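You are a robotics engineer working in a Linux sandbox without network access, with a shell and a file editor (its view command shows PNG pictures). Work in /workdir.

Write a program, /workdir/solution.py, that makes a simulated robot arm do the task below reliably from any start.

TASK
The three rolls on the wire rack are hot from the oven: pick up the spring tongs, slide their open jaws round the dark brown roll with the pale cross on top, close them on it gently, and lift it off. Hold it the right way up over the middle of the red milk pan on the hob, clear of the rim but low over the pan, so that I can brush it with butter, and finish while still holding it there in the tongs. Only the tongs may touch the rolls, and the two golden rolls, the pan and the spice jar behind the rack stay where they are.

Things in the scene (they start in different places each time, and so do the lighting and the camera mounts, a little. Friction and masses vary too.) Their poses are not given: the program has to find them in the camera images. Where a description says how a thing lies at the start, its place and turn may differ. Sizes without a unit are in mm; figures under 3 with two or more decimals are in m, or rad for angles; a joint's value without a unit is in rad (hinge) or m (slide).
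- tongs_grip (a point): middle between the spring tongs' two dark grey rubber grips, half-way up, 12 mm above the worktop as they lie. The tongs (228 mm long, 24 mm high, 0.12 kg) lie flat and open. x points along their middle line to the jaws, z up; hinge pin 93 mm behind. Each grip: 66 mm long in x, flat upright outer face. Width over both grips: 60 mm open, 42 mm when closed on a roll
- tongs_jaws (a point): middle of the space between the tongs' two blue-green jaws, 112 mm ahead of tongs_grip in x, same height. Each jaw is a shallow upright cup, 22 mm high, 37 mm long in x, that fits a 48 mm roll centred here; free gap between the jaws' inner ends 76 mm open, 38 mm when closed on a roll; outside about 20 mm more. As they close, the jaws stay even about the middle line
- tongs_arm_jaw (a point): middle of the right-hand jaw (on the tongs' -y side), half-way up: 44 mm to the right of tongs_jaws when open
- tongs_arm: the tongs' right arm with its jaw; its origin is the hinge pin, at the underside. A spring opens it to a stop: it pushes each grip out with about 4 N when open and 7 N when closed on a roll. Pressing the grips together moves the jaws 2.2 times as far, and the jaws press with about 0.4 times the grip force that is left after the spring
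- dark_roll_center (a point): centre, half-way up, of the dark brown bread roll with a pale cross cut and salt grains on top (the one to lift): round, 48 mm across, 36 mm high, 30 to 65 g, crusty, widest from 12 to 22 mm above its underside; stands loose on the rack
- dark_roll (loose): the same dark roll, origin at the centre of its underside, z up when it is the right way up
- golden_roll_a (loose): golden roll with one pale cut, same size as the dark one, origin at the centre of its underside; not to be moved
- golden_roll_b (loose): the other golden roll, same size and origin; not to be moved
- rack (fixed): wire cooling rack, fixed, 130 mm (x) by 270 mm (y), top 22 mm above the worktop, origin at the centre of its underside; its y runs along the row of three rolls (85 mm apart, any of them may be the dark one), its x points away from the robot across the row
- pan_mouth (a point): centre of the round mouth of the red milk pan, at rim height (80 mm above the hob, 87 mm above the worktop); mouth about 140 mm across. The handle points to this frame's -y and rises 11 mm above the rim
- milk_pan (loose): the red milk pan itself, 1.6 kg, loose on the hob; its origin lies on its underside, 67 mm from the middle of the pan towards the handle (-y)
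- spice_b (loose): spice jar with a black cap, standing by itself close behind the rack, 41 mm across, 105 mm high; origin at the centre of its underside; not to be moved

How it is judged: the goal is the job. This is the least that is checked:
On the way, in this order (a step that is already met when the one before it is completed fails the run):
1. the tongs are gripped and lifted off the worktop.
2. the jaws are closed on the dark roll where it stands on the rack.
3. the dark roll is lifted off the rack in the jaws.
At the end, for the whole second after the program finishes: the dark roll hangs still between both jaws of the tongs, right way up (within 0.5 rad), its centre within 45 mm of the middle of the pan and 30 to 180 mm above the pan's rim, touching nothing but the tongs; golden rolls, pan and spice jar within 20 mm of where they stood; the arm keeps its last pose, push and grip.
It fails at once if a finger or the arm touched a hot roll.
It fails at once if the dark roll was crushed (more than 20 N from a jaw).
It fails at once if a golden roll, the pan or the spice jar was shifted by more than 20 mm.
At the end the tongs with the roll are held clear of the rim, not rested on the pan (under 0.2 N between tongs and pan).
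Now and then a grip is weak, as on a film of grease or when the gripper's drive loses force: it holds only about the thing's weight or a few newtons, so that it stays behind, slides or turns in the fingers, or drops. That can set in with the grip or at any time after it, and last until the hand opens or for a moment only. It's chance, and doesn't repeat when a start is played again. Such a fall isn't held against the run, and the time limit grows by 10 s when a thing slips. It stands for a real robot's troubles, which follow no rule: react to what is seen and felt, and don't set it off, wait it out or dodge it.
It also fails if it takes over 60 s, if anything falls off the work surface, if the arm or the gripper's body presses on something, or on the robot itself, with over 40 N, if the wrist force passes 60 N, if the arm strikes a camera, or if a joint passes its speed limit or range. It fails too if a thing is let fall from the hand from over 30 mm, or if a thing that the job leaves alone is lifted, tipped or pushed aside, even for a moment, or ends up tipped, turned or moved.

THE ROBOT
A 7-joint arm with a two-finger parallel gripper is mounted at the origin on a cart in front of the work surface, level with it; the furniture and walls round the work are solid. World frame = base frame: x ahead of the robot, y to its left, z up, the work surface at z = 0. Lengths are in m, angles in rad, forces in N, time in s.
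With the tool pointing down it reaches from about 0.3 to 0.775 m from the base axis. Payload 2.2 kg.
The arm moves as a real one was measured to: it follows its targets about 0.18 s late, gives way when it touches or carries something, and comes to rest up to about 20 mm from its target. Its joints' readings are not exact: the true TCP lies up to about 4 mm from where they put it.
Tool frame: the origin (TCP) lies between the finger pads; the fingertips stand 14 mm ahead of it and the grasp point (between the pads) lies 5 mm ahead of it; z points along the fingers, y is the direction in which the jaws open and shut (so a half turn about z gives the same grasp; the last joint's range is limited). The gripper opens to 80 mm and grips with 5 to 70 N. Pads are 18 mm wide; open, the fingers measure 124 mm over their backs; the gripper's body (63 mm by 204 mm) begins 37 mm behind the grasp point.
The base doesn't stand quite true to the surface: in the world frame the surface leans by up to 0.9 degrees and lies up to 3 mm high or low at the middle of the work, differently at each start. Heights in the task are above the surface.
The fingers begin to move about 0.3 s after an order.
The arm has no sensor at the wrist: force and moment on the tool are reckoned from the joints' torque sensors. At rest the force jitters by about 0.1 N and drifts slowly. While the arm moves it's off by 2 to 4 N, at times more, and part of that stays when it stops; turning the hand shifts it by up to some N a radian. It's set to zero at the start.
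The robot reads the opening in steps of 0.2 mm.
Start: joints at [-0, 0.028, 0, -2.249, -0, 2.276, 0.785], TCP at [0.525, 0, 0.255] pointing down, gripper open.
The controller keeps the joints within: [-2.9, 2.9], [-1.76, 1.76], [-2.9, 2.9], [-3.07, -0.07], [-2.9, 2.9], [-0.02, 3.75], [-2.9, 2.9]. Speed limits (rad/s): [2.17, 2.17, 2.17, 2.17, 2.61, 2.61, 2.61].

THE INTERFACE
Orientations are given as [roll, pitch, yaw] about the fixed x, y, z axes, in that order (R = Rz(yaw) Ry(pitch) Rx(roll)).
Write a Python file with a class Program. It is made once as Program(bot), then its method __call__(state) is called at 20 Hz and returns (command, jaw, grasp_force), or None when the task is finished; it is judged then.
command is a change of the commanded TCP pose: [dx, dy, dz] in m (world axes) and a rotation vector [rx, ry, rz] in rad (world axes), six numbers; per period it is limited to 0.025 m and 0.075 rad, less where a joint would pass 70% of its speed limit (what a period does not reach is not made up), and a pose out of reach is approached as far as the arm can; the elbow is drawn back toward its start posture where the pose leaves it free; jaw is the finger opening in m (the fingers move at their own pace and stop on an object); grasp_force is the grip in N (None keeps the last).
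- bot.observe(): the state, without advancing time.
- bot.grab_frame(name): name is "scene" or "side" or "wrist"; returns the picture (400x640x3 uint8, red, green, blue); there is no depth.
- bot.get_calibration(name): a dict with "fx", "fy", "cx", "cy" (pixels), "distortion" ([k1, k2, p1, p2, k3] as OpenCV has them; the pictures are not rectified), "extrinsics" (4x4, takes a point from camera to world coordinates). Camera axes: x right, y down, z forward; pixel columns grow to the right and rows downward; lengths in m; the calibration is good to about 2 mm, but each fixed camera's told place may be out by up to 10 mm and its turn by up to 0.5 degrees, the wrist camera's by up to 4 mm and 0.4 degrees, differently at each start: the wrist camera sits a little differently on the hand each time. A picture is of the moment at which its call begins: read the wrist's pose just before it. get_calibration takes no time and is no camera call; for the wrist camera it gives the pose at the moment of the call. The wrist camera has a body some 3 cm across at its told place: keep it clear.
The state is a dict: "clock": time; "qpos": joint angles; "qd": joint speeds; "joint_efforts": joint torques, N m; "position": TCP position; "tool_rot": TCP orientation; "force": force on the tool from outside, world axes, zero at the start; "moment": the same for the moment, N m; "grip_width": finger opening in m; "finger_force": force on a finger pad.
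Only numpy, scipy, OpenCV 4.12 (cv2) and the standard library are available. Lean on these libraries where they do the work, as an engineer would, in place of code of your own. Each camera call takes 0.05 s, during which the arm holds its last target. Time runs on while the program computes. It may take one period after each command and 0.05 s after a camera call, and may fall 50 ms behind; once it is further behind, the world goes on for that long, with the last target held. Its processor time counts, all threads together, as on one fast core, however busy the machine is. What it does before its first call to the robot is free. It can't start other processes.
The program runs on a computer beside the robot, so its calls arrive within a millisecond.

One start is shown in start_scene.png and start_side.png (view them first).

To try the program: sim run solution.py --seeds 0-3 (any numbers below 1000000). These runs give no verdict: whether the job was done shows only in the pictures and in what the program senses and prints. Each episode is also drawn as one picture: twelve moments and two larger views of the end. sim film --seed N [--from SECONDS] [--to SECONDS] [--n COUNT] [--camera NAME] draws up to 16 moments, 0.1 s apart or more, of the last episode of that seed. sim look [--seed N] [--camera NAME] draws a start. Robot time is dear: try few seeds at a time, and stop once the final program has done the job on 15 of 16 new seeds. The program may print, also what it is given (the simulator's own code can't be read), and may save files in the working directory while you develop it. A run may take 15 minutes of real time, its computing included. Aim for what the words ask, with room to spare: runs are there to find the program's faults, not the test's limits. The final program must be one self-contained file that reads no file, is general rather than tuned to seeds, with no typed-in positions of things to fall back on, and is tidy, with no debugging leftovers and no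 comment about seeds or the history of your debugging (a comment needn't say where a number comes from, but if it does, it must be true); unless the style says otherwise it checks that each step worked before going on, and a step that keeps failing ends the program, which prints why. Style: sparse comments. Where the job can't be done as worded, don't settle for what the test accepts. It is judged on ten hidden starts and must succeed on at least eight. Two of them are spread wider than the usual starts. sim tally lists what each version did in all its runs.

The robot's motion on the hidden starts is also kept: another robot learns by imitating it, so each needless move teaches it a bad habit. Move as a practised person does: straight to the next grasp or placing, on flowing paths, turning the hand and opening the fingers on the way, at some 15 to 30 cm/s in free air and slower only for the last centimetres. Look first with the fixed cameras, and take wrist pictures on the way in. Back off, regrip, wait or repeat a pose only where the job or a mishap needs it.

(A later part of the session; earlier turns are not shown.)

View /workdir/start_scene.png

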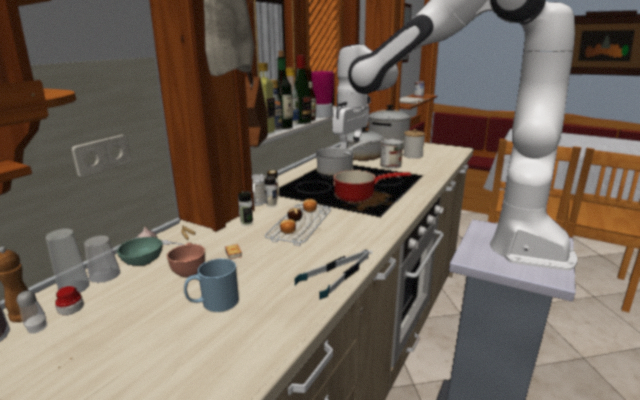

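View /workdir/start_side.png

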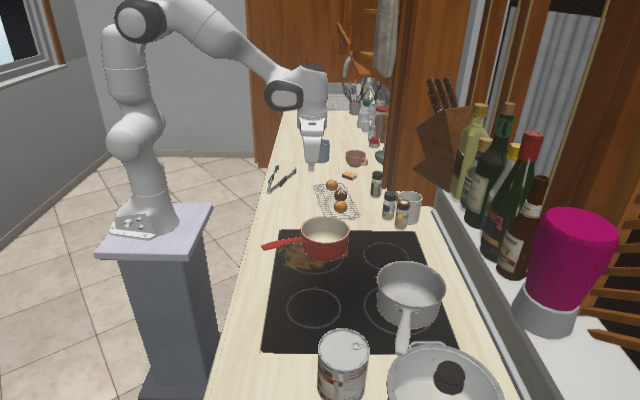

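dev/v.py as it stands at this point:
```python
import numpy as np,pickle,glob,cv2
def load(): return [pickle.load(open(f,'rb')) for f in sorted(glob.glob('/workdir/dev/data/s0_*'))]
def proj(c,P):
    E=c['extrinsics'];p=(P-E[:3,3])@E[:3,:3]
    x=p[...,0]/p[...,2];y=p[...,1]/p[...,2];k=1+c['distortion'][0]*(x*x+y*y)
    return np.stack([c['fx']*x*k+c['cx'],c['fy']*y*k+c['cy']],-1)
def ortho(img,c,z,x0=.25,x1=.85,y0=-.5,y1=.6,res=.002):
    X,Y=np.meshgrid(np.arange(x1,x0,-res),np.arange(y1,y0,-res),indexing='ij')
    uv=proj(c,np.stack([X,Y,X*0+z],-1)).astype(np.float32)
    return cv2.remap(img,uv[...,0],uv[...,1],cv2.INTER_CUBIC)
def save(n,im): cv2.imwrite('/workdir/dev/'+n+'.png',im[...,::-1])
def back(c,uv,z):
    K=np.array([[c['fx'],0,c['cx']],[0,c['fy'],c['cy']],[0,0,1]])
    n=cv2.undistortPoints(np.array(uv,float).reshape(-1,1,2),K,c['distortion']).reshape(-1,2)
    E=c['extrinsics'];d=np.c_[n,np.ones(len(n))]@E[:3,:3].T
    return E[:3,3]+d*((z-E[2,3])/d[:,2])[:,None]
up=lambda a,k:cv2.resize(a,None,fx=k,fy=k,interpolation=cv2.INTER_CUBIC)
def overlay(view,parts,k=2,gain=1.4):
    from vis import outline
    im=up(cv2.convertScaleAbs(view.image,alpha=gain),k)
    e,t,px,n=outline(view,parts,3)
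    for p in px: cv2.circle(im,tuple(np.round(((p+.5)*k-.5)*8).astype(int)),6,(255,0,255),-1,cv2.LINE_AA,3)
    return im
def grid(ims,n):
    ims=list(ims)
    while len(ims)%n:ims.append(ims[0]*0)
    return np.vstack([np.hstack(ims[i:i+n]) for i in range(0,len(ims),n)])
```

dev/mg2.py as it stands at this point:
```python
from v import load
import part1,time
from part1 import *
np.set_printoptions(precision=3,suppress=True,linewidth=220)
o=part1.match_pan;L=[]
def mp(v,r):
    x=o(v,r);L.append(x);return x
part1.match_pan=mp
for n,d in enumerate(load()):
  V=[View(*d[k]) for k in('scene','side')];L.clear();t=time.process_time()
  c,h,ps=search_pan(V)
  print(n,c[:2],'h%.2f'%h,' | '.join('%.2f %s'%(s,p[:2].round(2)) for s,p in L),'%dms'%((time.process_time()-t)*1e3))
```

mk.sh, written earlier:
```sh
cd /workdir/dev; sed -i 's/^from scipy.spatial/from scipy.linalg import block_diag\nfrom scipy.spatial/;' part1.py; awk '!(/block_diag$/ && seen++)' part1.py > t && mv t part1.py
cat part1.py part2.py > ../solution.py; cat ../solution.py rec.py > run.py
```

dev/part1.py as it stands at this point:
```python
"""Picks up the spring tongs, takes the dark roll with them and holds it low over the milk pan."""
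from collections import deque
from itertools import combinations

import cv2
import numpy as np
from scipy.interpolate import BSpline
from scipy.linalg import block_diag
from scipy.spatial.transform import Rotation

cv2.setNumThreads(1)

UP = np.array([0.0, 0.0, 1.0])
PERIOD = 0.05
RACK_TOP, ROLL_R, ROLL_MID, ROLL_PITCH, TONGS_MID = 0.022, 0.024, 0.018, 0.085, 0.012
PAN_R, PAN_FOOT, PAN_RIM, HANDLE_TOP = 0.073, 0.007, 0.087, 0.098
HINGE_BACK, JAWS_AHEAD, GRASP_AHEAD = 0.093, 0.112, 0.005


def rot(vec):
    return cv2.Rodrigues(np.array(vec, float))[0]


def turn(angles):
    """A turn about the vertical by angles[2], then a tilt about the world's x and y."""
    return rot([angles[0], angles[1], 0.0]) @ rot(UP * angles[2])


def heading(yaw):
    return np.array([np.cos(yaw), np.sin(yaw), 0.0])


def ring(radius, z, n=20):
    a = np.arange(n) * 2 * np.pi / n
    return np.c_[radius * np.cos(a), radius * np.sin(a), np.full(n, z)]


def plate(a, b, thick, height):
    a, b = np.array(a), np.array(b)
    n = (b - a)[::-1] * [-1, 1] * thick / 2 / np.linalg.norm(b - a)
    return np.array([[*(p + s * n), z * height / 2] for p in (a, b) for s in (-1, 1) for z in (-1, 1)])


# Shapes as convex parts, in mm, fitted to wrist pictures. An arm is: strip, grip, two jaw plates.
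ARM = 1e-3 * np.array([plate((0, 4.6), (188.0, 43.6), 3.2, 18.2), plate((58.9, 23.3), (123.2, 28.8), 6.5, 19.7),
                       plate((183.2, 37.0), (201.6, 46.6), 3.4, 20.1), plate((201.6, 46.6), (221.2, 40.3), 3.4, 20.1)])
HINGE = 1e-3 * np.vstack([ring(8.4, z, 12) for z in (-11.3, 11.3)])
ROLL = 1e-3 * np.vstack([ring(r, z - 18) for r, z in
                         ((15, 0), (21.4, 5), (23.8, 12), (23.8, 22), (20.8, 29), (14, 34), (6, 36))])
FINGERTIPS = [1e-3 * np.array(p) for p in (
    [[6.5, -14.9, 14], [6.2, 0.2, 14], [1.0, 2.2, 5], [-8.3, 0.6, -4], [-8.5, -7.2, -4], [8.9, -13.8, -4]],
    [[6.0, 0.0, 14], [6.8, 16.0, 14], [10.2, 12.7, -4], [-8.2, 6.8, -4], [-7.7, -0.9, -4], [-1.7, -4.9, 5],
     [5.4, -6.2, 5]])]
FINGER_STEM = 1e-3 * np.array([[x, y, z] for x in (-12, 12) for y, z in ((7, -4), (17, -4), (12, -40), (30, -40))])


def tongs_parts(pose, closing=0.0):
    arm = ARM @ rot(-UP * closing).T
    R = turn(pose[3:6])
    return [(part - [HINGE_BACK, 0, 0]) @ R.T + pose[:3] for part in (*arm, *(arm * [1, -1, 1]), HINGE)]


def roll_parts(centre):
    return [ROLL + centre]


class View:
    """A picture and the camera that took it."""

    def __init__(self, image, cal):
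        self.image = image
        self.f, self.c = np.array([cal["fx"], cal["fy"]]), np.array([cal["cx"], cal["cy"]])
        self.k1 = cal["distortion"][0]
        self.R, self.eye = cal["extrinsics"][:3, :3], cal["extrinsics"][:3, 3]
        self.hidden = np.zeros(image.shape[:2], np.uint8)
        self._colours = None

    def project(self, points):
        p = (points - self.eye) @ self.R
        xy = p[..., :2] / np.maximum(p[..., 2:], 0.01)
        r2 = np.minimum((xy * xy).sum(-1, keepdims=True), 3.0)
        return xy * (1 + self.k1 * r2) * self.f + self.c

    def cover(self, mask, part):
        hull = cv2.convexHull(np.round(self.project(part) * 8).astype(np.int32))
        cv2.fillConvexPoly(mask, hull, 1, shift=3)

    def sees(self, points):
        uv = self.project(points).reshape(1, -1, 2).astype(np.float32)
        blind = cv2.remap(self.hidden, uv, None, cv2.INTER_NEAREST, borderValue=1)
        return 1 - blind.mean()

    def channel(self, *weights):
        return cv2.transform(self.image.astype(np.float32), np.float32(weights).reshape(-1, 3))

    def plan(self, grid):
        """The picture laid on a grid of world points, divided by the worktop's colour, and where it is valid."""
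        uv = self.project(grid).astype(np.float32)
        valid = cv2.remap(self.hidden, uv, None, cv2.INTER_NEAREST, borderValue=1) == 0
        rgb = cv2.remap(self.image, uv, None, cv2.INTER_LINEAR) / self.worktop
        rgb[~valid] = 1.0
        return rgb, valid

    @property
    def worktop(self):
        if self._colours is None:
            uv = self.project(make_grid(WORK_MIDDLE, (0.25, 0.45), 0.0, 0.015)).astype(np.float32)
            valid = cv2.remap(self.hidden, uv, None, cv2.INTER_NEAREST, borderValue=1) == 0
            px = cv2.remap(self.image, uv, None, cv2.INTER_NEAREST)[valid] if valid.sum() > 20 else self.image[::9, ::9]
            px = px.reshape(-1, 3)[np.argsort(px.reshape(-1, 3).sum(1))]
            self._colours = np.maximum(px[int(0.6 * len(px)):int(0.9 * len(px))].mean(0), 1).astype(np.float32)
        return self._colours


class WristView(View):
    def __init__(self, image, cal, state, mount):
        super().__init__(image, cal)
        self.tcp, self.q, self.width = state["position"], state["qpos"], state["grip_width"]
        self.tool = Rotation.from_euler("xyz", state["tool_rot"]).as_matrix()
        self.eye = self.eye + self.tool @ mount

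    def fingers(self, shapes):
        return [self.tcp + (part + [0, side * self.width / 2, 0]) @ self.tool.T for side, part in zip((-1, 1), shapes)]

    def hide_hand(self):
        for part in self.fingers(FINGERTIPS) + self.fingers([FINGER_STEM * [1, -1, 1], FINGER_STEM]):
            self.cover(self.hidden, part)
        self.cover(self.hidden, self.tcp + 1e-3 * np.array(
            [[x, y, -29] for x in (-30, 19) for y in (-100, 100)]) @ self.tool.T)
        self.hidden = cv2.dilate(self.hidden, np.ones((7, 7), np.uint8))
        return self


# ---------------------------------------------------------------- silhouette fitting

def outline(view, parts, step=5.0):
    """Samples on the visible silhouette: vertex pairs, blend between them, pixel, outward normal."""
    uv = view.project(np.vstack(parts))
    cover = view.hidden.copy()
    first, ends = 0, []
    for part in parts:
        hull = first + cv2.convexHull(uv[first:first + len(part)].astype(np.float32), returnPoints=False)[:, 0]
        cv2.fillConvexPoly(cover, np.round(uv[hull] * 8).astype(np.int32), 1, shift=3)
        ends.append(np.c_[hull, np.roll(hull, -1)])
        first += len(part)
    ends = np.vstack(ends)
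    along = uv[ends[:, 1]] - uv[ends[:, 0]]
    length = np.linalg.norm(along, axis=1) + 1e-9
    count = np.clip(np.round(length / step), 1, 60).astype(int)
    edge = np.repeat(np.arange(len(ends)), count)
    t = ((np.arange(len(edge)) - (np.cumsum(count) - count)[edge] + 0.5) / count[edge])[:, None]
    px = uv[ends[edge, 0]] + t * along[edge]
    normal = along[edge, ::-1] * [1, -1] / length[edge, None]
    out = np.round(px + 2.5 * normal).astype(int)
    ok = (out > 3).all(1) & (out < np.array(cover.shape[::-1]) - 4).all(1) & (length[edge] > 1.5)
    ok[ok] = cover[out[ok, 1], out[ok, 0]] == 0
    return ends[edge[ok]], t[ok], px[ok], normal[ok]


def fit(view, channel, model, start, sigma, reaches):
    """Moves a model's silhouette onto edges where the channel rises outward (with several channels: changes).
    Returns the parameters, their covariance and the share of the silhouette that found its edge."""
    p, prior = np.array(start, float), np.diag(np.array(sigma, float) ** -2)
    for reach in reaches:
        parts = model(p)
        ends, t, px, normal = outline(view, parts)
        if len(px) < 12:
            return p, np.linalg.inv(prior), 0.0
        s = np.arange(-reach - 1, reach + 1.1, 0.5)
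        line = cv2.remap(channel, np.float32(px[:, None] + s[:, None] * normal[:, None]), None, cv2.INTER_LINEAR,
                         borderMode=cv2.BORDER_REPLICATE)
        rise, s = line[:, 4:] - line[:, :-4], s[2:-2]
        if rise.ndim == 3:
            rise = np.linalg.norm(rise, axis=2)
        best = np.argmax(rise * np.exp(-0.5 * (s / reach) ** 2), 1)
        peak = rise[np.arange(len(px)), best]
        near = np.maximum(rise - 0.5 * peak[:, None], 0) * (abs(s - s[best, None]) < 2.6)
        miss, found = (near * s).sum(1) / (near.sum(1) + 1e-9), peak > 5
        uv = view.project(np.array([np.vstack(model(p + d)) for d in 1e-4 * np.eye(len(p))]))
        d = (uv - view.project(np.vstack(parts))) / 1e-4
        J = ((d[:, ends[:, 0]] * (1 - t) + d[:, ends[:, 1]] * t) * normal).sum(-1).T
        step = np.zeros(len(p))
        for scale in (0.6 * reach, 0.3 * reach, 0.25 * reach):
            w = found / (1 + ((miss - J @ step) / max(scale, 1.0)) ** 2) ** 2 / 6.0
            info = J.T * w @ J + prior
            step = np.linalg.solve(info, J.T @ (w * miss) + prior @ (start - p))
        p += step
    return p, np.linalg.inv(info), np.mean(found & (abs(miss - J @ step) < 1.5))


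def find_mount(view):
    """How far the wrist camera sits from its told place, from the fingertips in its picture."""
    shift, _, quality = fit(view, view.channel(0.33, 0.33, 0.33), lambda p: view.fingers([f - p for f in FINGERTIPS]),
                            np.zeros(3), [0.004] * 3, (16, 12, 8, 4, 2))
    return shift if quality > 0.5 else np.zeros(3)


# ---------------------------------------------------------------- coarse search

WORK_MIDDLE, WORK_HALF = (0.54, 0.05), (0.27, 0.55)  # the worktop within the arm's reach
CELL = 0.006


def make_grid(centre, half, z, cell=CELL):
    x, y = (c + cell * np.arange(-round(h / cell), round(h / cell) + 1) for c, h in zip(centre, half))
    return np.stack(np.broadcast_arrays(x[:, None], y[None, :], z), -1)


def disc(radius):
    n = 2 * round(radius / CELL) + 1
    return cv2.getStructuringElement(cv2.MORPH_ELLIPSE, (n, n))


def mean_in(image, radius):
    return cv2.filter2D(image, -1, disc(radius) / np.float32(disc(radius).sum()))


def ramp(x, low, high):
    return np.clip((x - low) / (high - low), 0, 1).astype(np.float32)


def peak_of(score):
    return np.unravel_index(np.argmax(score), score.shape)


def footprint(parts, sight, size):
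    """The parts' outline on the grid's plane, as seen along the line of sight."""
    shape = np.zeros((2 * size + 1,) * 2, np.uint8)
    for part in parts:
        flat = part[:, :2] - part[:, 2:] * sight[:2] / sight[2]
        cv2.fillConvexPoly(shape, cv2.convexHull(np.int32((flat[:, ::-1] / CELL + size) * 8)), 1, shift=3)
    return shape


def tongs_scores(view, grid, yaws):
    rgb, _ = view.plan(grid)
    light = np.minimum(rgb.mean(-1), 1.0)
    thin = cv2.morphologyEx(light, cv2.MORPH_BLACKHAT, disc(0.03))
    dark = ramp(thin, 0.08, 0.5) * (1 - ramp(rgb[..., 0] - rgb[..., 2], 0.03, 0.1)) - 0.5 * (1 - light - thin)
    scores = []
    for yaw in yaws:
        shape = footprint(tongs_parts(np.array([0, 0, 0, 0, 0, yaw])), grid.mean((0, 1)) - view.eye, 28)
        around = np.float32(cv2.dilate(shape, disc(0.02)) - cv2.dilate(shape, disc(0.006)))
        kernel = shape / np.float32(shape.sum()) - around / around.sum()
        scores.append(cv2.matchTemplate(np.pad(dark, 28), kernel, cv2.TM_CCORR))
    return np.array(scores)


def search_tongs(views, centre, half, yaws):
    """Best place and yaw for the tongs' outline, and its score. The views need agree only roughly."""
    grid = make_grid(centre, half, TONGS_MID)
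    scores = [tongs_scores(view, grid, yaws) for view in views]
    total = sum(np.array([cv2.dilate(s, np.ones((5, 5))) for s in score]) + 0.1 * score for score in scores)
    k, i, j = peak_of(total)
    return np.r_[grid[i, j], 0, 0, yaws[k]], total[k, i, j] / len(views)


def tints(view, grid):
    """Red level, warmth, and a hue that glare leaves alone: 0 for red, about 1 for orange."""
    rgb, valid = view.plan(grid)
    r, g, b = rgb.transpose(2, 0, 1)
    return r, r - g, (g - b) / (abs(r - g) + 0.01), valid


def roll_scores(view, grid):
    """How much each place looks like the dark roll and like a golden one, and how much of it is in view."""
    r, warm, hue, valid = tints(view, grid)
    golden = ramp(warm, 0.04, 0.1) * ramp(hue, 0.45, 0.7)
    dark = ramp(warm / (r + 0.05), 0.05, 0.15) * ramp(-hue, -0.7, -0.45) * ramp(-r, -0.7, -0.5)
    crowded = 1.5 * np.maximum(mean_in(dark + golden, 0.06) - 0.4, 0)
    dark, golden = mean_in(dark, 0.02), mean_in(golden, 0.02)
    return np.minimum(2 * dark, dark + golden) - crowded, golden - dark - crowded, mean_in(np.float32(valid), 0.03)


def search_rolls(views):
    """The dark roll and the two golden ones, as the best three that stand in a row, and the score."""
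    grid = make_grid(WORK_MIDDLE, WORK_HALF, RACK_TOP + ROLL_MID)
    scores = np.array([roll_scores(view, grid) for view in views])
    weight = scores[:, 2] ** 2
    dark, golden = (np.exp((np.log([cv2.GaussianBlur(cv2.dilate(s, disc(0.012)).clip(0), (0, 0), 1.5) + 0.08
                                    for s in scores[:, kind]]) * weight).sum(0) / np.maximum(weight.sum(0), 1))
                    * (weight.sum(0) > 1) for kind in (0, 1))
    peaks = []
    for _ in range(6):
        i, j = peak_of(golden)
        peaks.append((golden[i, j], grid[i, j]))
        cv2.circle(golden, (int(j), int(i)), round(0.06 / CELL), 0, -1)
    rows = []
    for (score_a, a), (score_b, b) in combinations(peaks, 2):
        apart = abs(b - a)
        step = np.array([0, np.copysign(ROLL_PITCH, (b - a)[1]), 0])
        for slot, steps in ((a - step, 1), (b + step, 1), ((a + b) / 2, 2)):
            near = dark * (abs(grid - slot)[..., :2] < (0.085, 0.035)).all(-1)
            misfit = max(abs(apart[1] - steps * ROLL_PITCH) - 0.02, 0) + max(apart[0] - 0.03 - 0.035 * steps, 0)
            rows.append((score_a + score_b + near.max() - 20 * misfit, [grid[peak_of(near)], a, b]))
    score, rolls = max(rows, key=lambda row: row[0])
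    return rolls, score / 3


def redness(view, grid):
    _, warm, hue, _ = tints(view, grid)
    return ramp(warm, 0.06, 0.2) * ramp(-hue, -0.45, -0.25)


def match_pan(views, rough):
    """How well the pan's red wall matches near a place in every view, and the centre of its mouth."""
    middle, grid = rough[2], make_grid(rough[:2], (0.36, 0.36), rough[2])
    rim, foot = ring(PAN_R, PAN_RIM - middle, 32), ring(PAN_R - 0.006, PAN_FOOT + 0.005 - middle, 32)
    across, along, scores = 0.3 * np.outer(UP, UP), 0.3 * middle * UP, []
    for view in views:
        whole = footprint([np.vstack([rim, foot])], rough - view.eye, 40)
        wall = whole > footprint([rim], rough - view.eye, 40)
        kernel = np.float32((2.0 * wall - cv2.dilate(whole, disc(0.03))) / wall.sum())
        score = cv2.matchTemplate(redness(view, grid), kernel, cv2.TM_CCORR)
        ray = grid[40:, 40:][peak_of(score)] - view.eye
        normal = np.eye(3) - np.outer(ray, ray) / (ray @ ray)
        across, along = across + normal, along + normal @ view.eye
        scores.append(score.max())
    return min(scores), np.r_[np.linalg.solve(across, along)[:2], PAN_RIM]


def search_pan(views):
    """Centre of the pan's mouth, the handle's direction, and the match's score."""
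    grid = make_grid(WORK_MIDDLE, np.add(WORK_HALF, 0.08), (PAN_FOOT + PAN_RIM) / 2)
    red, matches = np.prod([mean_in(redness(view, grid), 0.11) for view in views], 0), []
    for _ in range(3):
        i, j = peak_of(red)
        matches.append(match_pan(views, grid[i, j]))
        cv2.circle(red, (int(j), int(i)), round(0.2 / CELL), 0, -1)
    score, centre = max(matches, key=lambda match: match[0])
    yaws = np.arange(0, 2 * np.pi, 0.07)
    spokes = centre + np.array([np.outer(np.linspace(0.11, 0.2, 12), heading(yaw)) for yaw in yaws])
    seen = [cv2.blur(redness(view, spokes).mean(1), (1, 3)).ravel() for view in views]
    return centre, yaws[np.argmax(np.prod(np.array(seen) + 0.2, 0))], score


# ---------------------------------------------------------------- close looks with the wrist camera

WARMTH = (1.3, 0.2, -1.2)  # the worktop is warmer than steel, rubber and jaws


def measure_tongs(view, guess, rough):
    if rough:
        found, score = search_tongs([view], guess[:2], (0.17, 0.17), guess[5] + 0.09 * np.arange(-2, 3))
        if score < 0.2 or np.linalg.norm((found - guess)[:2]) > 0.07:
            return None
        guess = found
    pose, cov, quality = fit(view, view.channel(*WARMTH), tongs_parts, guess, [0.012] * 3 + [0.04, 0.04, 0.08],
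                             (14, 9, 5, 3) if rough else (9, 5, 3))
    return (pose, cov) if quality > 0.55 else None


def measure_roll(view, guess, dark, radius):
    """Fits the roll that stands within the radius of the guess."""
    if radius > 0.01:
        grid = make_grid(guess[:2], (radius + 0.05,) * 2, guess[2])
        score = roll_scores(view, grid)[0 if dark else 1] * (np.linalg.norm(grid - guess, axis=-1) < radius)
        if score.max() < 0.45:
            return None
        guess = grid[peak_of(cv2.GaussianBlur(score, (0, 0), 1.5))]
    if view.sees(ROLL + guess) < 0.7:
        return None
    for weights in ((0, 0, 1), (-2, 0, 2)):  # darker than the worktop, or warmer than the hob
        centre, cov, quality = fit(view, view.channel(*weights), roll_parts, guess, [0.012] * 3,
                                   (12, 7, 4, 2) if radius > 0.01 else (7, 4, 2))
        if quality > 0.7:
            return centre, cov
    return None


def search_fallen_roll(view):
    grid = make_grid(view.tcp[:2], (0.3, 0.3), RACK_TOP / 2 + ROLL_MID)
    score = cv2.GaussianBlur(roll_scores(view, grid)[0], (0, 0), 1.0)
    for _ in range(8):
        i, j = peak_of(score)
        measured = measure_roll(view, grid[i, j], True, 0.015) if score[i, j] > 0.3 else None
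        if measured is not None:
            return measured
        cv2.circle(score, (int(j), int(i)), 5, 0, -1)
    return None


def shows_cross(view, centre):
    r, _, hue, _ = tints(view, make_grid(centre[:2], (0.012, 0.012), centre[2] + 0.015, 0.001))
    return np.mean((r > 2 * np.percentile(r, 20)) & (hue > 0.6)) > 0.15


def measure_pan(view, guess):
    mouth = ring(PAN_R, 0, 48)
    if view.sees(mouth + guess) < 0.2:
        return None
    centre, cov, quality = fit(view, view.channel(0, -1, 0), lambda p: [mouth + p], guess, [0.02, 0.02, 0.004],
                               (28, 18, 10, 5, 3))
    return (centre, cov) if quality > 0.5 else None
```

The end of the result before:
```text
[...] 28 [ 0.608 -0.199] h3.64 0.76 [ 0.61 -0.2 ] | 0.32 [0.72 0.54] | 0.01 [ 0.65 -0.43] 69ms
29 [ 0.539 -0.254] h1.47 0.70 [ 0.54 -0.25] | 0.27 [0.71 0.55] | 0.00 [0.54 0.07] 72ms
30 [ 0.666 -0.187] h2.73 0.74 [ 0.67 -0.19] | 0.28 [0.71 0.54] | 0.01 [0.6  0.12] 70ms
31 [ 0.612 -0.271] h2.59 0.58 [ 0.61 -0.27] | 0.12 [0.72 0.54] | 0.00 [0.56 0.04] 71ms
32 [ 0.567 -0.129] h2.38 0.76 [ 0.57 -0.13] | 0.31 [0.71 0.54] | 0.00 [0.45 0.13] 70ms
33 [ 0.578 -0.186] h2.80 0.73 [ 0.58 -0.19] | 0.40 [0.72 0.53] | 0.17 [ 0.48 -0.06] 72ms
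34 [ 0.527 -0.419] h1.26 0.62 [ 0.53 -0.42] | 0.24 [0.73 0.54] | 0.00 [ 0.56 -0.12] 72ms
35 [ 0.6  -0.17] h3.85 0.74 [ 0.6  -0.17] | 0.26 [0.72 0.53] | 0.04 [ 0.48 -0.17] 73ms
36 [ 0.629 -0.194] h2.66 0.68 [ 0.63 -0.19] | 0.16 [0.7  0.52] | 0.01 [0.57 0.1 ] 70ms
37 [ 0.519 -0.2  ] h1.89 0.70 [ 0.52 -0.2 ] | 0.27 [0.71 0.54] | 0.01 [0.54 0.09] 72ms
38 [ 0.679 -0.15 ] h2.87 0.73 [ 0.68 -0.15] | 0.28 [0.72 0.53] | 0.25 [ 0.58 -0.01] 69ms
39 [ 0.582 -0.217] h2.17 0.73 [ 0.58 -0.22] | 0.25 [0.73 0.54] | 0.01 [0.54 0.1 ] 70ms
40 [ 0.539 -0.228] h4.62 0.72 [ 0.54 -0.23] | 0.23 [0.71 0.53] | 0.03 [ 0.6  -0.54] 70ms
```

```bash
cd /workdir/dev && python3 - <<'E'
s=open('part1.py').read()
a=s[s.index("    red, matches = np.prod("):s.index("    yaws = np.arange(0, 2 * np.pi, 0.07)")]
s=s.replace(a,'''    red = np.prod([mean_in(redness(view, grid), 0.11) for view in views], 0)
    hob = mean_in(ramp(-np.max([view.plan(grid)[0][..., 1] for view in views], 0), -0.7, -0.45), 0.17)
    likely, matches = red * hob, []
    for _ in range(3):
        i, j = peak_of(likely)
        matches.append((likely[i, j], *match_pan(views, grid[i, j])))
        cv2.circle(likely, (int(j), int(i)), round(0.2 / CELL), 0, -1)
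    _, score, centre = max(matches, key=lambda match: match[0] * match[1])
''')
open('part1.py','w').write(s)
E
sh mk.sh
cat > mg2.py <<'E'
from v import load
import part1,time,sys
from part1 import *
np.set_printoptions(precision=3,suppress=True,linewidth=220)
def mx(m,**k):
    global L
    if k: L=m
    return __builtins__.max(m,**k)
part1.max=mx
for n,d in enumerate(load()):
  V=[View(*d[k]) for k in('scene','side')];t=time.process_time()
  c,h,ps=search_pan(V)
  print(n,c[:2],'h%.2f'%h,' | '.join('%.3f %.2f %s'%(l,s,p[:2].round(2)) for l,s,p in L),'%dms'%((time.process_time()-t)*1e3))
E
python3 mg2.py
```

```text
0 [ 0.606 -0.224] h3.85 0.133 0.73 [ 0.61 -0.22] | 0.005 0.21 [0.71 0.54] | 0.003 0.07 [ 0.49 -0.22] 88ms
1 [ 0.606 -0.19 ] h2.80 0.117 0.72 [ 0.61 -0.19] | 0.006 0.31 [0.73 0.55] | 0.003 0.26 [ 0.51 -0.05] 86ms
2 [ 0.636 -0.17 ] h4.41 0.074 0.76 [ 0.64 -0.17] | 0.006 0.26 [0.72 0.56] | 0.005 0.00 [ 0.6  -0.41] 85ms
3 [ 0.539 -0.216] h2.17 0.130 0.70 [ 0.54 -0.22] | 0.006 0.21 [0.71 0.54] | 0.003 0.00 [0.42 0.03] 85ms
4 [ 0.612 -0.302] h3.64 0.141 0.69 [ 0.61 -0.3 ] | 0.004 0.02 [ 0.63 -0.5 ] | 0.003 0.15 [0.71 0.54] 85ms
5 [ 0.631 -0.181] h3.50 0.153 0.73 [ 0.63 -0.18] | 0.004 0.18 [0.73 0.54] | 0.002 0.00 [ 0.71 -0.43] 86ms
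6 [ 0.602 -0.302] h4.34 0.129 0.69 [ 0.6 -0.3] | 0.005 0.20 [0.73 0.54] | 0.005 0.04 [ 0.64 -0.5 ] 87ms
7 [ 0.568 -0.318] h1.61 0.113 0.65 [ 0.57 -0.32] | 0.006 0.00 [0.58 0.03] | 0.004 0.17 [0.71 0.55] 87ms
8 [ 0.558 -0.142] h4.69 0.104 0.74 [ 0.56 -0.14] | 0.004 0.15 [0.71 0.55] | 0.004 0.00 [ 0.57 -0.41] 84ms
9 [ 0.607 -0.214] h2.52 0.146 0.65 [ 0.61 -0.21] | 0.002 0.10 [0.71 0.53] | 0.001 0.00 [0.55 0.09] 87ms
10 [ 0.533 -0.197] h3.50 0.090 0.61 [ 0.53 -0.2 ] | 0.005 0.27 [0.72 0.55] | 0.001 0.01 [ 0.61 -0.44] 86ms
11 [ 0.53  -0.121] h0.14 0.088 0.44 [ 0.53 -0.12] | 0.006 0.21 [0.71 0.54] | 0.000 0.15 [ 0.66 -0.08] 86ms
12 [ 0.639 -0.216] h1.75 0.120 0.72 [ 0.64 -0.22] | 0.007 0.23 [0.71 0.55] | 0.003 0.01 [0.67 0.07] 88ms
13 [ 0.573 -0.248] h4.90 0.151 0.75 [ 0.57 -0.25] | 0.008 0.28 [0.72 0.55] | 0.004 0.04 [ 0.62 -0.48] 86ms
14 [ 0.478 -0.16 ] h5.46 0.063 0.65 [ 0.48 -0.16] | 0.005 0.25 [0.72 0.55] | 0.004 0.07 [ 0.59 -0.26] 85ms
15 [ 0.515 -0.199] h5.46 0.066 0.71 [ 0.51 -0.2 ] | 0.007 0.28 [0.72 0.54] | 0.006 0.12 [ 0.65 -0.33] 88ms
16 [ 0.531 -0.326] h3.01 0.111 0.66 [ 0.53 -0.33] | 0.004 0.22 [0.72 0.54] | 0.001 0.16 [ 0.4  -0.28] 87ms
17 [ 0.554 -0.419] h2.73 0.046 0.49 [ 0.55 -0.42] | 0.009 0.27 [ 0.46 -0.29] | 0.003 0.14 [0.72 0.54] 86ms
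18 [ 0.534 -0.319] h0.70 0.149 0.69 [ 0.53 -0.32] | 0.003 0.13 [0.81 0.51] | 0.001 0.21 [ 0.59 -0.21] 90ms
19 [ 0.629 -0.21 ] h1.61 0.178 0.72 [ 0.63 -0.21] | 0.006 0.20 [0.71 0.55] | 0.002 0.01 [0.64 0.11] 85ms
20 [ 0.571 -0.17 ] h2.03 0.130 0.75 [ 0.57 -0.17] | 0.004 0.21 [0.72 0.54] | 0.002 0.00 [0.56 0.13] 87ms
21 [ 0.628 -0.236] h2.87 0.155 0.69 [ 0.63 -0.24] | 0.011 0.34 [0.72 0.53] | 0.001 -0.00 [ 0.46 -0.05] 86ms
22 [ 0.489 -0.197] h5.53 0.106 0.77 [ 0.49 -0.2 ] | 0.006 0.26 [0.72 0.55] | 0.003 0.11 [ 0.61 -0.28] 87ms
23 [ 0.593 -0.221] h0.77 0.135 0.68 [ 0.59 -0.22] | 0.004 0.19 [0.71 0.55] | 0.004 0.23 [ 0.63 -0.13] 86ms
24 [ 0.567 -0.239] h1.19 0.148 0.70 [ 0.57 -0.24] | 0.007 0.25 [0.73 0.54] | 0.001 0.01 [0.61 0.07] 87ms
25 [ 0.621 -0.253] h2.24 0.156 0.72 [ 0.62 -0.25] | 0.008 0.29 [0.72 0.56] | 0.003 0.01 [0.58 0.06] 89ms
26 [ 0.547 -0.302] h0.56 0.092 0.70 [ 0.55 -0.3 ] | 0.006 0.31 [0.73 0.54] | 0.002 0.25 [ 0.63 -0.23] 84ms
27 [ 0.564 -0.21 ] h0.42 0.120 0.76 [ 0.56 -0.21] | 0.007 0.41 [0.72 0.55] | 0.002 0.20 [ 0.65 -0.17] 89ms
28 [ 0.61 -0.2 ] h3.64 0.133 0.76 [ 0.61 -0.2 ] | 0.004 0.31 [0.73 0.54] | 0.003 0.03 [ 0.65 -0.44] 88ms
29 [ 0.539 -0.254] h1.47 0.145 0.71 [ 0.54 -0.25] | 0.006 0.26 [0.71 0.54] | 0.003 0.00 [0.54 0.07] 86ms
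30 [ 0.666 -0.187] h2.73 0.187 0.74 [ 0.67 -0.19] | 0.007 0.27 [0.72 0.56] | 0.003 0.01 [0.6  0.11] 97ms
31 [ 0.612 -0.271] h2.59 0.146 0.58 [ 0.61 -0.27] | 0.003 0.11 [0.73 0.54] | 0.001 0.00 [0.56 0.04] 90ms
32 [ 0.569 -0.124] h2.38 0.119 0.77 [ 0.57 -0.12] | 0.008 0.29 [0.72 0.54] | 0.002 0.00 [0.53 0.17] 86ms
33 [ 0.578 -0.186] h2.80 0.086 0.73 [ 0.58 -0.19] | 0.004 0.39 [0.72 0.54] | 0.002 0.25 [ 0.48 -0.06] 93ms
34 [ 0.527 -0.419] h1.26 0.069 0.60 [ 0.53 -0.42] | 0.007 0.00 [ 0.56 -0.12] | 0.006 0.24 [0.73 0.54] 96ms
35 [ 0.6  -0.17] h3.85 0.138 0.76 [ 0.6  -0.17] | 0.007 0.25 [0.72 0.55] | 0.002 0.00 [ 0.57 -0.33] 89ms
36 [ 0.629 -0.194] h2.66 0.169 0.69 [ 0.63 -0.19] | 0.003 0.15 [0.8  0.52] | 0.002 0.01 [0.57 0.1 ] 88ms
37 [ 0.52  -0.204] h1.89 0.073 0.71 [ 0.52 -0.2 ] | 0.008 0.26 [0.72 0.55] | 0.003 0.02 [ 0.48 -0.04] 92ms
38 [ 0.679 -0.15 ] h2.87 0.126 0.75 [ 0.68 -0.15] | 0.007 0.27 [0.73 0.54] | 0.005 0.25 [ 0.58 -0.02] 85ms
39 [ 0.582 -0.217] h2.17 0.142 0.75 [ 0.58 -0.22] | 0.007 0.24 [0.73 0.54] | 0.003 0.01 [0.55 0.09] 85ms
40 [ 0.538 -0.231] h4.62 0.087 0.71 [ 0.54 -0.23] | 0.005 0.03 [ 0.6  -0.54] | 0.004 0.22 [0.72 0.55] 83ms
```

```bash
cd /workdir/dev && python3 - <<'E'
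s=open('part1.py').read()
a=s[s.index("    likely, matches = red * hob"):s.index("    yaws = np.arange(0, 2 * np.pi, 0.07)")]
s=s.replace(a,'''    score, centre = match_pan(views, grid[peak_of(red * hob)])
''')
open('part1.py','w').write(s)
E
sh mk.sh; awk 'length>120' ../solution.py; sed -n '/^def match_pan/,/close looks/p' ../solution.py; python3 tc.py | awk '{print $1,$2,$3,$4,$5}' | paste - - - - ; cd ..; md5sum solution.py; sim run solution.py --seeds 2011 | sed 's/(forces.*limit)//' | grep -v printed
```

```text
def match_pan(views, rough):
    """How well the pan's red wall matches near a place in every view, and the centre of its mouth."""
    middle, grid = rough[2], make_grid(rough[:2], (0.36, 0.36), rough[2])
    rim, foot = ring(PAN_R, PAN_RIM - middle, 32), ring(PAN_R - 0.006, PAN_FOOT + 0.005 - middle, 32)
    across, along, scores = 0.3 * np.outer(UP, UP), 0.3 * middle * UP, []
    for view in views:
        whole = footprint([np.vstack([rim, foot])], rough - view.eye, 40)
        wall = whole > footprint([rim], rough - view.eye, 40)
        kernel = np.float32((2.0 * wall - cv2.dilate(whole, disc(0.03))) / wall.sum())
        score = cv2.matchTemplate(redness(view, grid), kernel, cv2.TM_CCORR)
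        ray = grid[40:, 40:][peak_of(score)] - view.eye
        normal = np.eye(3) - np.outer(ray, ray) / (ray @ ray)
        across, along = across + normal, along + normal @ view.eye
        scores.append(score.max())
    return min(scores), np.r_[np.linalg.solve(across, along)[:2], PAN_RIM]


def search_pan(views):
    """Centre of the pan's mouth, the handle's direction, and the match's score."""
    grid = make_grid(WORK_MIDDLE, np.add(WORK_HALF, 0.08), (PAN_FOOT + PAN_RIM) / 2)
    red = np.prod([mean_in(redness(view, grid), 0.11) for view in views], 0)
    hob = mean_in(ramp(-np.max([view.plan(grid)[0][..., 1] for view in views], 0), -0.7, -0.45), 0.17)
    score, centre = match_pan(views, grid[peak_of(red * hob)])
    yaws = np.arange(0, 2 * np.pi, 0.07)
    spokes = centre + np.array([np.outer(np.linspace(0.11, 0.2, 12), heading(yaw)) for yaw in yaws])
    seen = [cv2.blur(redness(view, spokes).mean(1), (1, 3)).ravel() for view in views]
    return centre, yaws[np.argmax(np.prod(np.array(seen) + 0.2, 0))], score


# ---------------------------------------------------------------- close looks with the wrist camera
0 0.64 1.04 0.73 h3.85	1 0.64 1.03 0.72 h2.80	2 0.70 0.98 0.76 h4.41	3 0.76 0.94 0.70 h2.17
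4 0.65 0.98 0.69 h3.64	5 0.62 1.05 0.73 h3.50	6 0.65 0.99 0.69 h4.34	7 0.56 0.97 0.65 h1.61
8 0.63 0.96 0.74 h4.69	9 0.56 0.92 0.65 h2.52	10 0.48 0.86 0.61 h3.50	11 0.75 1.02 0.44 h0.14
12 0.50 0.96 0.72 h1.75	13 0.58 1.02 0.75 h4.90	14 0.67 0.98 0.65 h5.46	15 0.61 0.97 0.71 h5.46
16 0.71 0.98 0.66 h3.01	17 0.55 0.98 0.49 h2.73	18 0.66 0.96 0.69 h0.70	19 0.56 0.85 0.72 h1.61
20 0.71 1.01 0.75 h2.03	21 0.61 0.98 0.69 h2.87	22 0.65 1.02 0.77 h5.53	23 0.54 1.01 0.68 h0.77
24 0.64 0.98 0.70 h1.19	25 0.67 1.00 0.72 h2.24	26 0.55 1.04 0.70 h0.56	27 0.57 1.05 0.76 h0.42
28 0.62 1.03 0.76 h3.64	29 0.71 0.99 0.71 h1.47	30 0.58 0.99 0.74 h2.73	31 0.54 0.99 0.58 h2.59
32 0.65 1.03 0.77 h2.38	33 0.43 0.97 0.73 h2.80	34 0.73 0.96 0.60 h1.26	35 0.66 1.01 0.76 h3.85
36 0.69 0.95 0.69 h2.66	37 0.63 1.03 0.71 h1.89	38 0.68 0.99 0.75 h2.87	39 0.65 1.02 0.75 h2.17
40 0.57 0.93 0.71 h4.62			
adf9458a130c418a8e0ab52db4225d79  solution.py
seed 2011: ran (12.6 s, 0.15 s of it while the program computed)
  peaks : {'wrist_N': 2.98, 'joint_speed': 0.6}
    Holding the dark roll over the pan.
seed 2011 drawn, picture: /workdir/pics/film_99_2011.png
1 run
```

```bash
cd /workdir && sim run solution.py --seeds 3000-3007 | sed 's/(forces.*limit)//' | grep -v printed;  sim run solution.py --seeds 3008-3015 | sed 's/(forces.*limit)//' | grep -v printed
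```

```text
seed 3000: ran (13.44 s, 0.14 s of it while the program computed)
  peaks : {'wrist_N': 2.66, 'joint_speed': 0.39}
    Holding the dark roll over the pan.
seed 3001: ran (14.51 s, 0.16 s of it while the program computed)
  peaks : {'wrist_N': 3.07, 'joint_speed': 0.34}
    Holding the dark roll over the pan.
seed 3002: ran (12.94 s, 0.19 s of it while the program computed)
  peaks : {'wrist_N': 2.91, 'joint_speed': 0.63}
    Holding the dark roll over the pan.
seed 3003: ran (14.9 s, 0.2 s of it while the program computed)
  peaks : {'wrist_N': 2.99, 'joint_speed': 0.47}
    Holding the dark roll over the pan.
seed 3004: ran (13.52 s, 0.12 s of it while the program computed)
  peaks : {'wrist_N': 3.01, 'joint_speed': 0.39}
    Holding the dark roll over the pan.
seed 3005: ran (13.12 s, 0.12 s of it while the program computed)
  peaks : {'wrist_N': 2.68, 'joint_speed': 0.38}
    Holding the dark roll over the pan.
seed 3006: ran (12.92 s, 0.12 s of it while the program computed)
  peaks : {'wrist_N': 2.66, 'joint_speed': 0.35}
    Holding the dark roll over the pan.
seed 3007: ran (11.92 s, 0.17 s of it while the program computed)
  peaks : {'wrist_N': 2.88, 'joint_speed': 0.32}
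    Holding the dark roll over the pan.
seed 3000 drawn, picture: /workdir/pics/film_107_3000.png
seed 3001 drawn, picture: /workdir/pics/film_107_3001.png
seed 3002 drawn, picture: /workdir/pics/film_107_3002.png
seed 3003 drawn, picture: /workdir/pics/film_107_3003.png
seed 3004 drawn, picture: /workdir/pics/film_107_3004.png
seed 3005 drawn, picture: /workdir/pics/film_107_3005.png
seed 3006 drawn, picture: /workdir/pics/film_107_3006.png
seed 3007 drawn, picture: /workdir/pics/film_107_3007.png
8 run
seed 3008: ran (12.32 s, 0.22 s of it while the program computed)
  peaks : {'wrist_N': 2.88, 'joint_speed': 0.33}
    Holding the dark roll over the pan.
seed 3009: ran (14.17 s, 0.22 s of it while the program computed)
  peaks : {'wrist_N': 3.05, 'joint_speed': 0.46}
    Holding the dark roll over the pan.
seed 3010: ran (11.98 s, 0.28 s of it while the program computed)
  peaks : {'wrist_N': 2.93, 'joint_speed': 0.29}
    Holding the dark roll over the pan.
seed 3011: ran (13.45 s, 0.15 s of it while the program computed)
  peaks : {'wrist_N': 2.89, 'joint_speed': 0.48}
    Holding the dark roll over the pan.
seed 3012: ran (12.95 s, 0.15 s of it while the program computed)
  peaks : {'wrist_N': 2.72, 'joint_speed': 0.32}
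    Holding the dark roll over the pan.
seed 3013: ran (14.67 s, 0.17 s of it while the program computed)
  peaks : {'wrist_N': 2.83, 'joint_speed': 0.36}
    Holding the dark roll over the pan.
seed 3014: ran (13.9 s, 0.2 s of it while the program computed)
  peaks : {'wrist_N': 2.78, 'joint_speed': 0.49}
    Holding the dark roll over the pan.
seed 3015: ran (14.21 s, 0.21 s of it while the program computed)
  peaks : {'wrist_N': 2.83, 'joint_speed': 0.55}
    Holding the dark roll over the pan.
seed 3008 drawn, picture: /workdir/pics/film_115_3008.png
seed 3009 drawn, picture: /workdir/pics/film_115_3009.png
seed 3010 drawn, picture: /workdir/pics/film_115_3010.png
seed 3011 drawn, picture: /workdir/pics/film_115_3011.png
seed 3012 drawn, picture: /workdir/pics/film_115_3012.png
seed 3013 drawn, picture: /workdir/pics/film_115_3013.png
seed 3014 drawn, picture: /workdir/pics/film_115_3014.png
seed 3015 drawn, picture: /workdir/pics/film_115_3015.png
8 run
```

```bash
cd /workdir && python3 - <<'E'
import cv2,glob,numpy as np
def sheet(fs,out):
    T=[]
    for f in fs:
        im=cv2.imread(f);s=f.split('_')[-1][:-4]
        side=cv2.resize(im[675+170:675+370,600+180:600+430],(375,300),interpolation=cv2.INTER_CUBIC)
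        wr=cv2.resize(im[675:,:600],(200,150),interpolation=cv2.INTER_AREA)
        a=cv2.resize(im[85:175,90:210],(200,150),interpolation=cv2.INTER_CUBIC)
        b=cv2.resize(im[450+85:450+175,990:1110],(200,150),interpolation=cv2.INTER_CUBIC)
        t=np.hstack([side,np.vstack([a,b]),np.vstack([wr,wr*0])]);cv2.putText(t,s,(600,250),0,1,(0,255,255),2);T.append(t)
    cv2.imwrite(out,np.vstack([np.hstack(T[i:i+2]) for i in range(0,len(T),2)]))
sheet(sorted(glob.glob('pics/film_107_*')),'dev/e.png');sheet(sorted(glob.glob('pics/film_115_*')),'dev/f.png')
E
sim tally | tail -40; md5sum solution.py; grep -n '#' solution.py | head -40
```

View /workdir/dev/e.png

View /workdir/dev/f.png

```text
versions 1-11: 72 runs
version 12, dev/run_drop.py: 1 runs, on seeds 0; peak wrist force 3 N, highest fall 2 mm, largest shift of a thing to be left alone 0 mm
version 13, dev/run_droop.py: 1 runs, on seeds 7; peak wrist force 3 N, highest fall 0 mm, largest shift of a thing to be left alone 0 mm
version 14, dev/run_pivot.py: 1 runs, on seeds 10; peak wrist force 2 N, highest fall 0 mm, largest shift of a thing to be left alone 0 mm
version 15, dev/run_tilt.py: 1 runs, on seeds 7; peak wrist force 3 N, highest fall 0 mm, largest shift of a thing to be left alone 0 mm
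version 16, dev/run_tilt.py: 1 runs, on seeds 4; peak wrist force 3 N, highest fall 0 mm, largest shift of a thing to be left alone 1 mm
version 17, dev/run_drive.py: 1 runs, on seeds 5; peak wrist force 3 N, highest fall 50 mm, largest shift of a thing to be left alone 6 mm
version 18, dev/run_drive.py: 1 runs, on seeds 7; peak wrist force 3 N, highest fall 86 mm, largest shift of a thing to be left alone 0 mm
version 19, dev/run_tilt.py: 1 runs, on seeds 7; peak wrist force 4 N, highest fall 3 mm, largest shift of a thing to be left alone 0 mm
version 20, dev/run_tilt.py: 1 runs, on seeds 4; peak wrist force 3 N, highest fall 1 mm, largest shift of a thing to be left alone 1 mm
version 21, dev/run_drive.py: 1 runs, on seeds 1; peak wrist force 3 N, highest fall 0 mm, largest shift of a thing to be left alone 0 mm
version 22, solution.py: 16 runs, on seeds 2000-2015; peak wrist force 3 N, highest fall 0 mm, largest shift of a thing to be left alone 0 mm
version 23, solution.py as it stands: 17 runs, on seeds 2011,3000-3015; peak wrist force 3 N, highest fall 1 mm, largest shift of a thing to be left alone 0 mm
adf9458a130c418a8e0ab52db4225d79  solution.py
44:# Shapes as convex parts, in mm, fitted to wrist pictures. An arm is: strip, grip, two jaw plates.
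134:# ---------------------------------------------------------------- silhouette fitting
198:# ---------------------------------------------------------------- coarse search
200:WORK_MIDDLE, WORK_HALF = (0.54, 0.05), (0.27, 0.55)  # the worktop within the arm's reach
334:# ---------------------------------------------------------------- close looks with the wrist camera
336:WARMTH = (1.3, 0.2, -1.2)  # the worktop is warmer than steel, rubber and jaws
360:    for weights in ((0, 0, 1), (-2, 0, 2)):  # darker than the worktop, or warmer than the hob
416:# ---------------------------------------------------------------- what is known of the world
437:        self.x = 1e-3 * np.array([0, -3, 2, -2, 21, -7, -43, 2, 5, 0, 0, 0, 0])  # this arm's usual errors
487:# ---------------------------------------------------------------- motion
490:SPEED, ACCEL, TURN_RADIUS = 0.26, 0.6, 0.25  # turning counts as travel at this radius
570:# ---------------------------------------------------------------- the job
573:GRASP_SHIFT = -0.004  # along the tongs, so that the pads' front edges bear near the balance point
624:    # ---- looking
699:    # ---- moving
746:    # ---- planning
800:                if (points[:, 0] < roll[0] + 0.055).all():  # the jars stand behind
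807:    # ---- checks
837:    # ---- steps
922:    # ---- after a mishap
```

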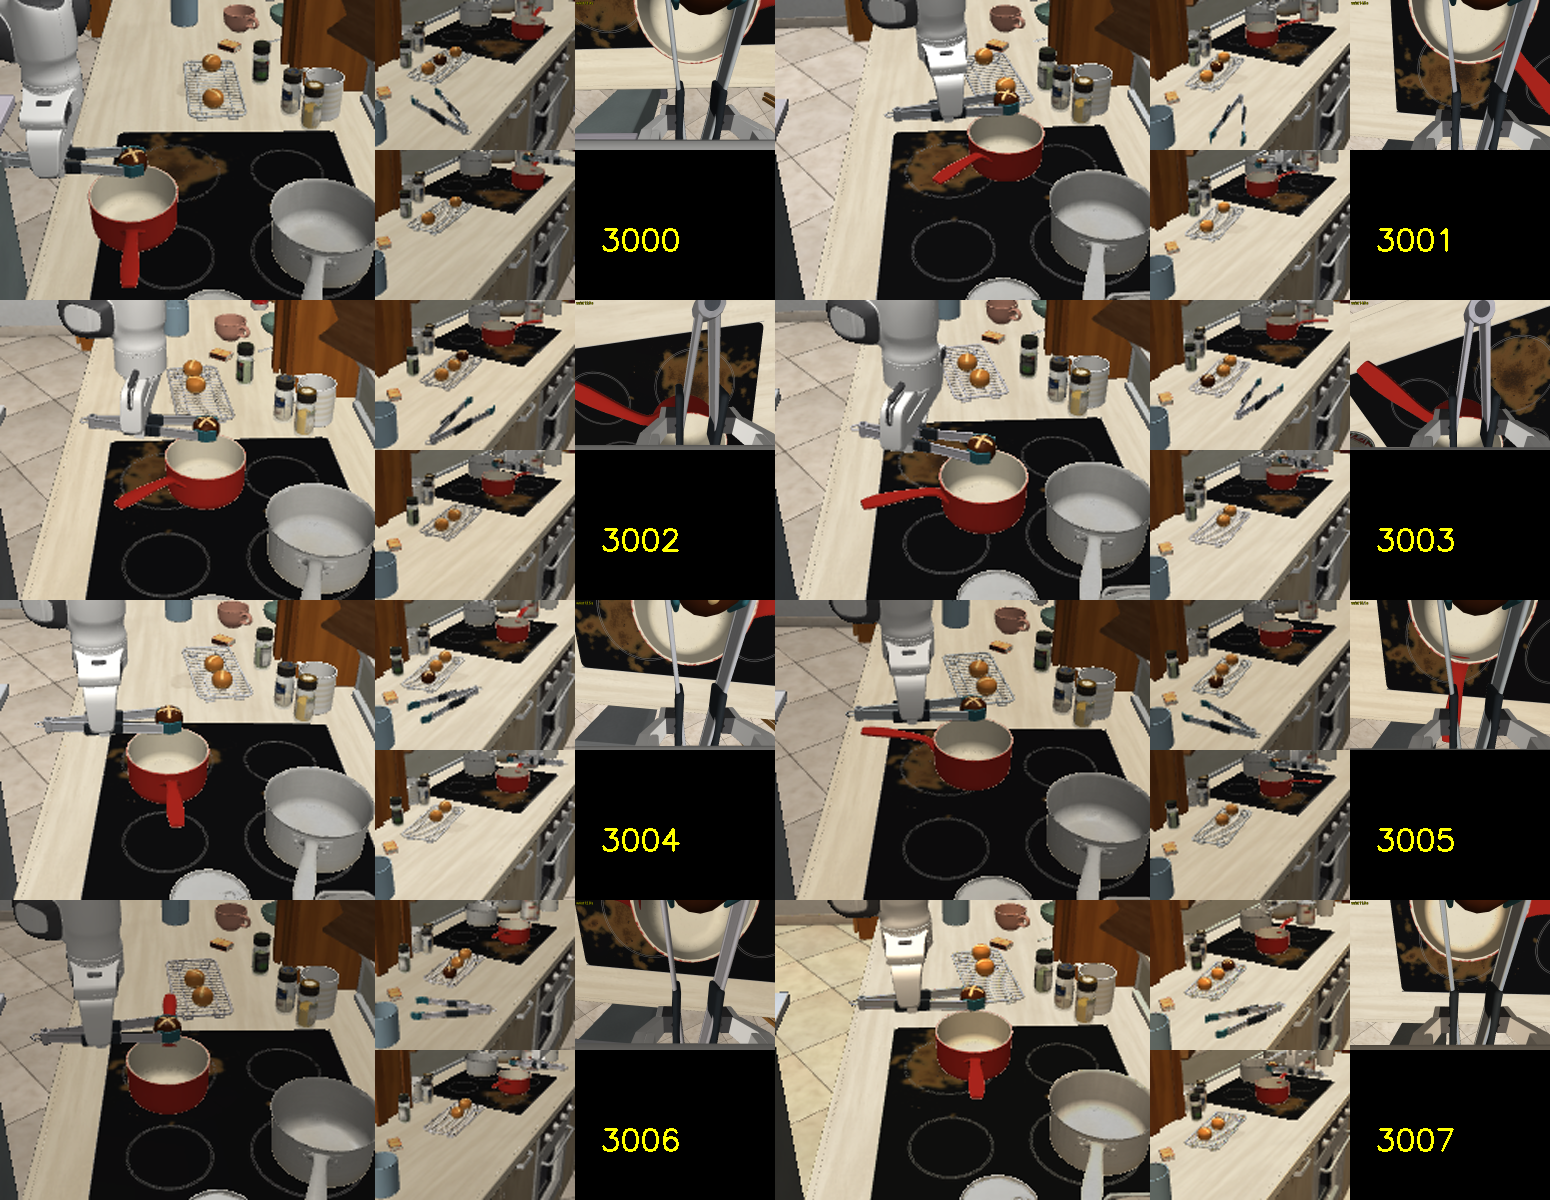

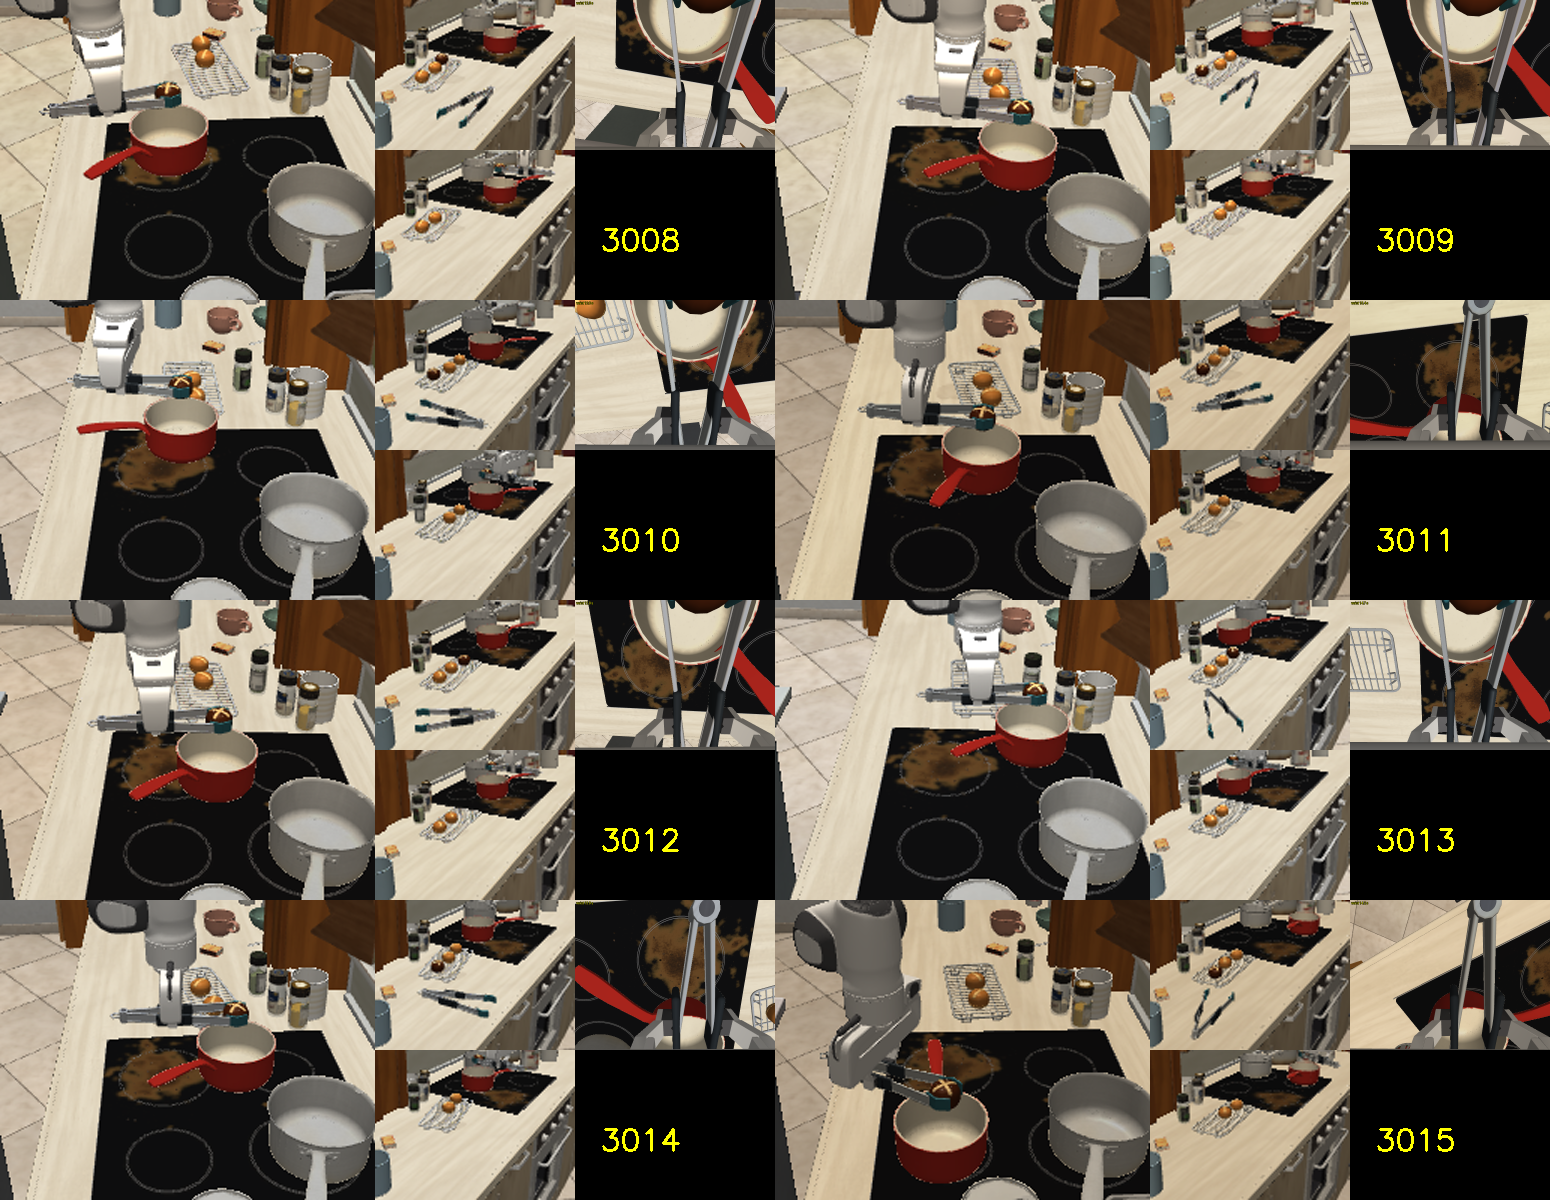

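```bash
cd /workdir && sim tally --help 2>&1 | head; sim tally --all 2>&1 | head -14
```

```text
usage: sim tally [-h] [program]

positional arguments:
  program

options:
  -h, --help  show this help message and exit
usage: sim [-h] {run,look,film,tally} ...
sim: error: unrecognized arguments: --all
```

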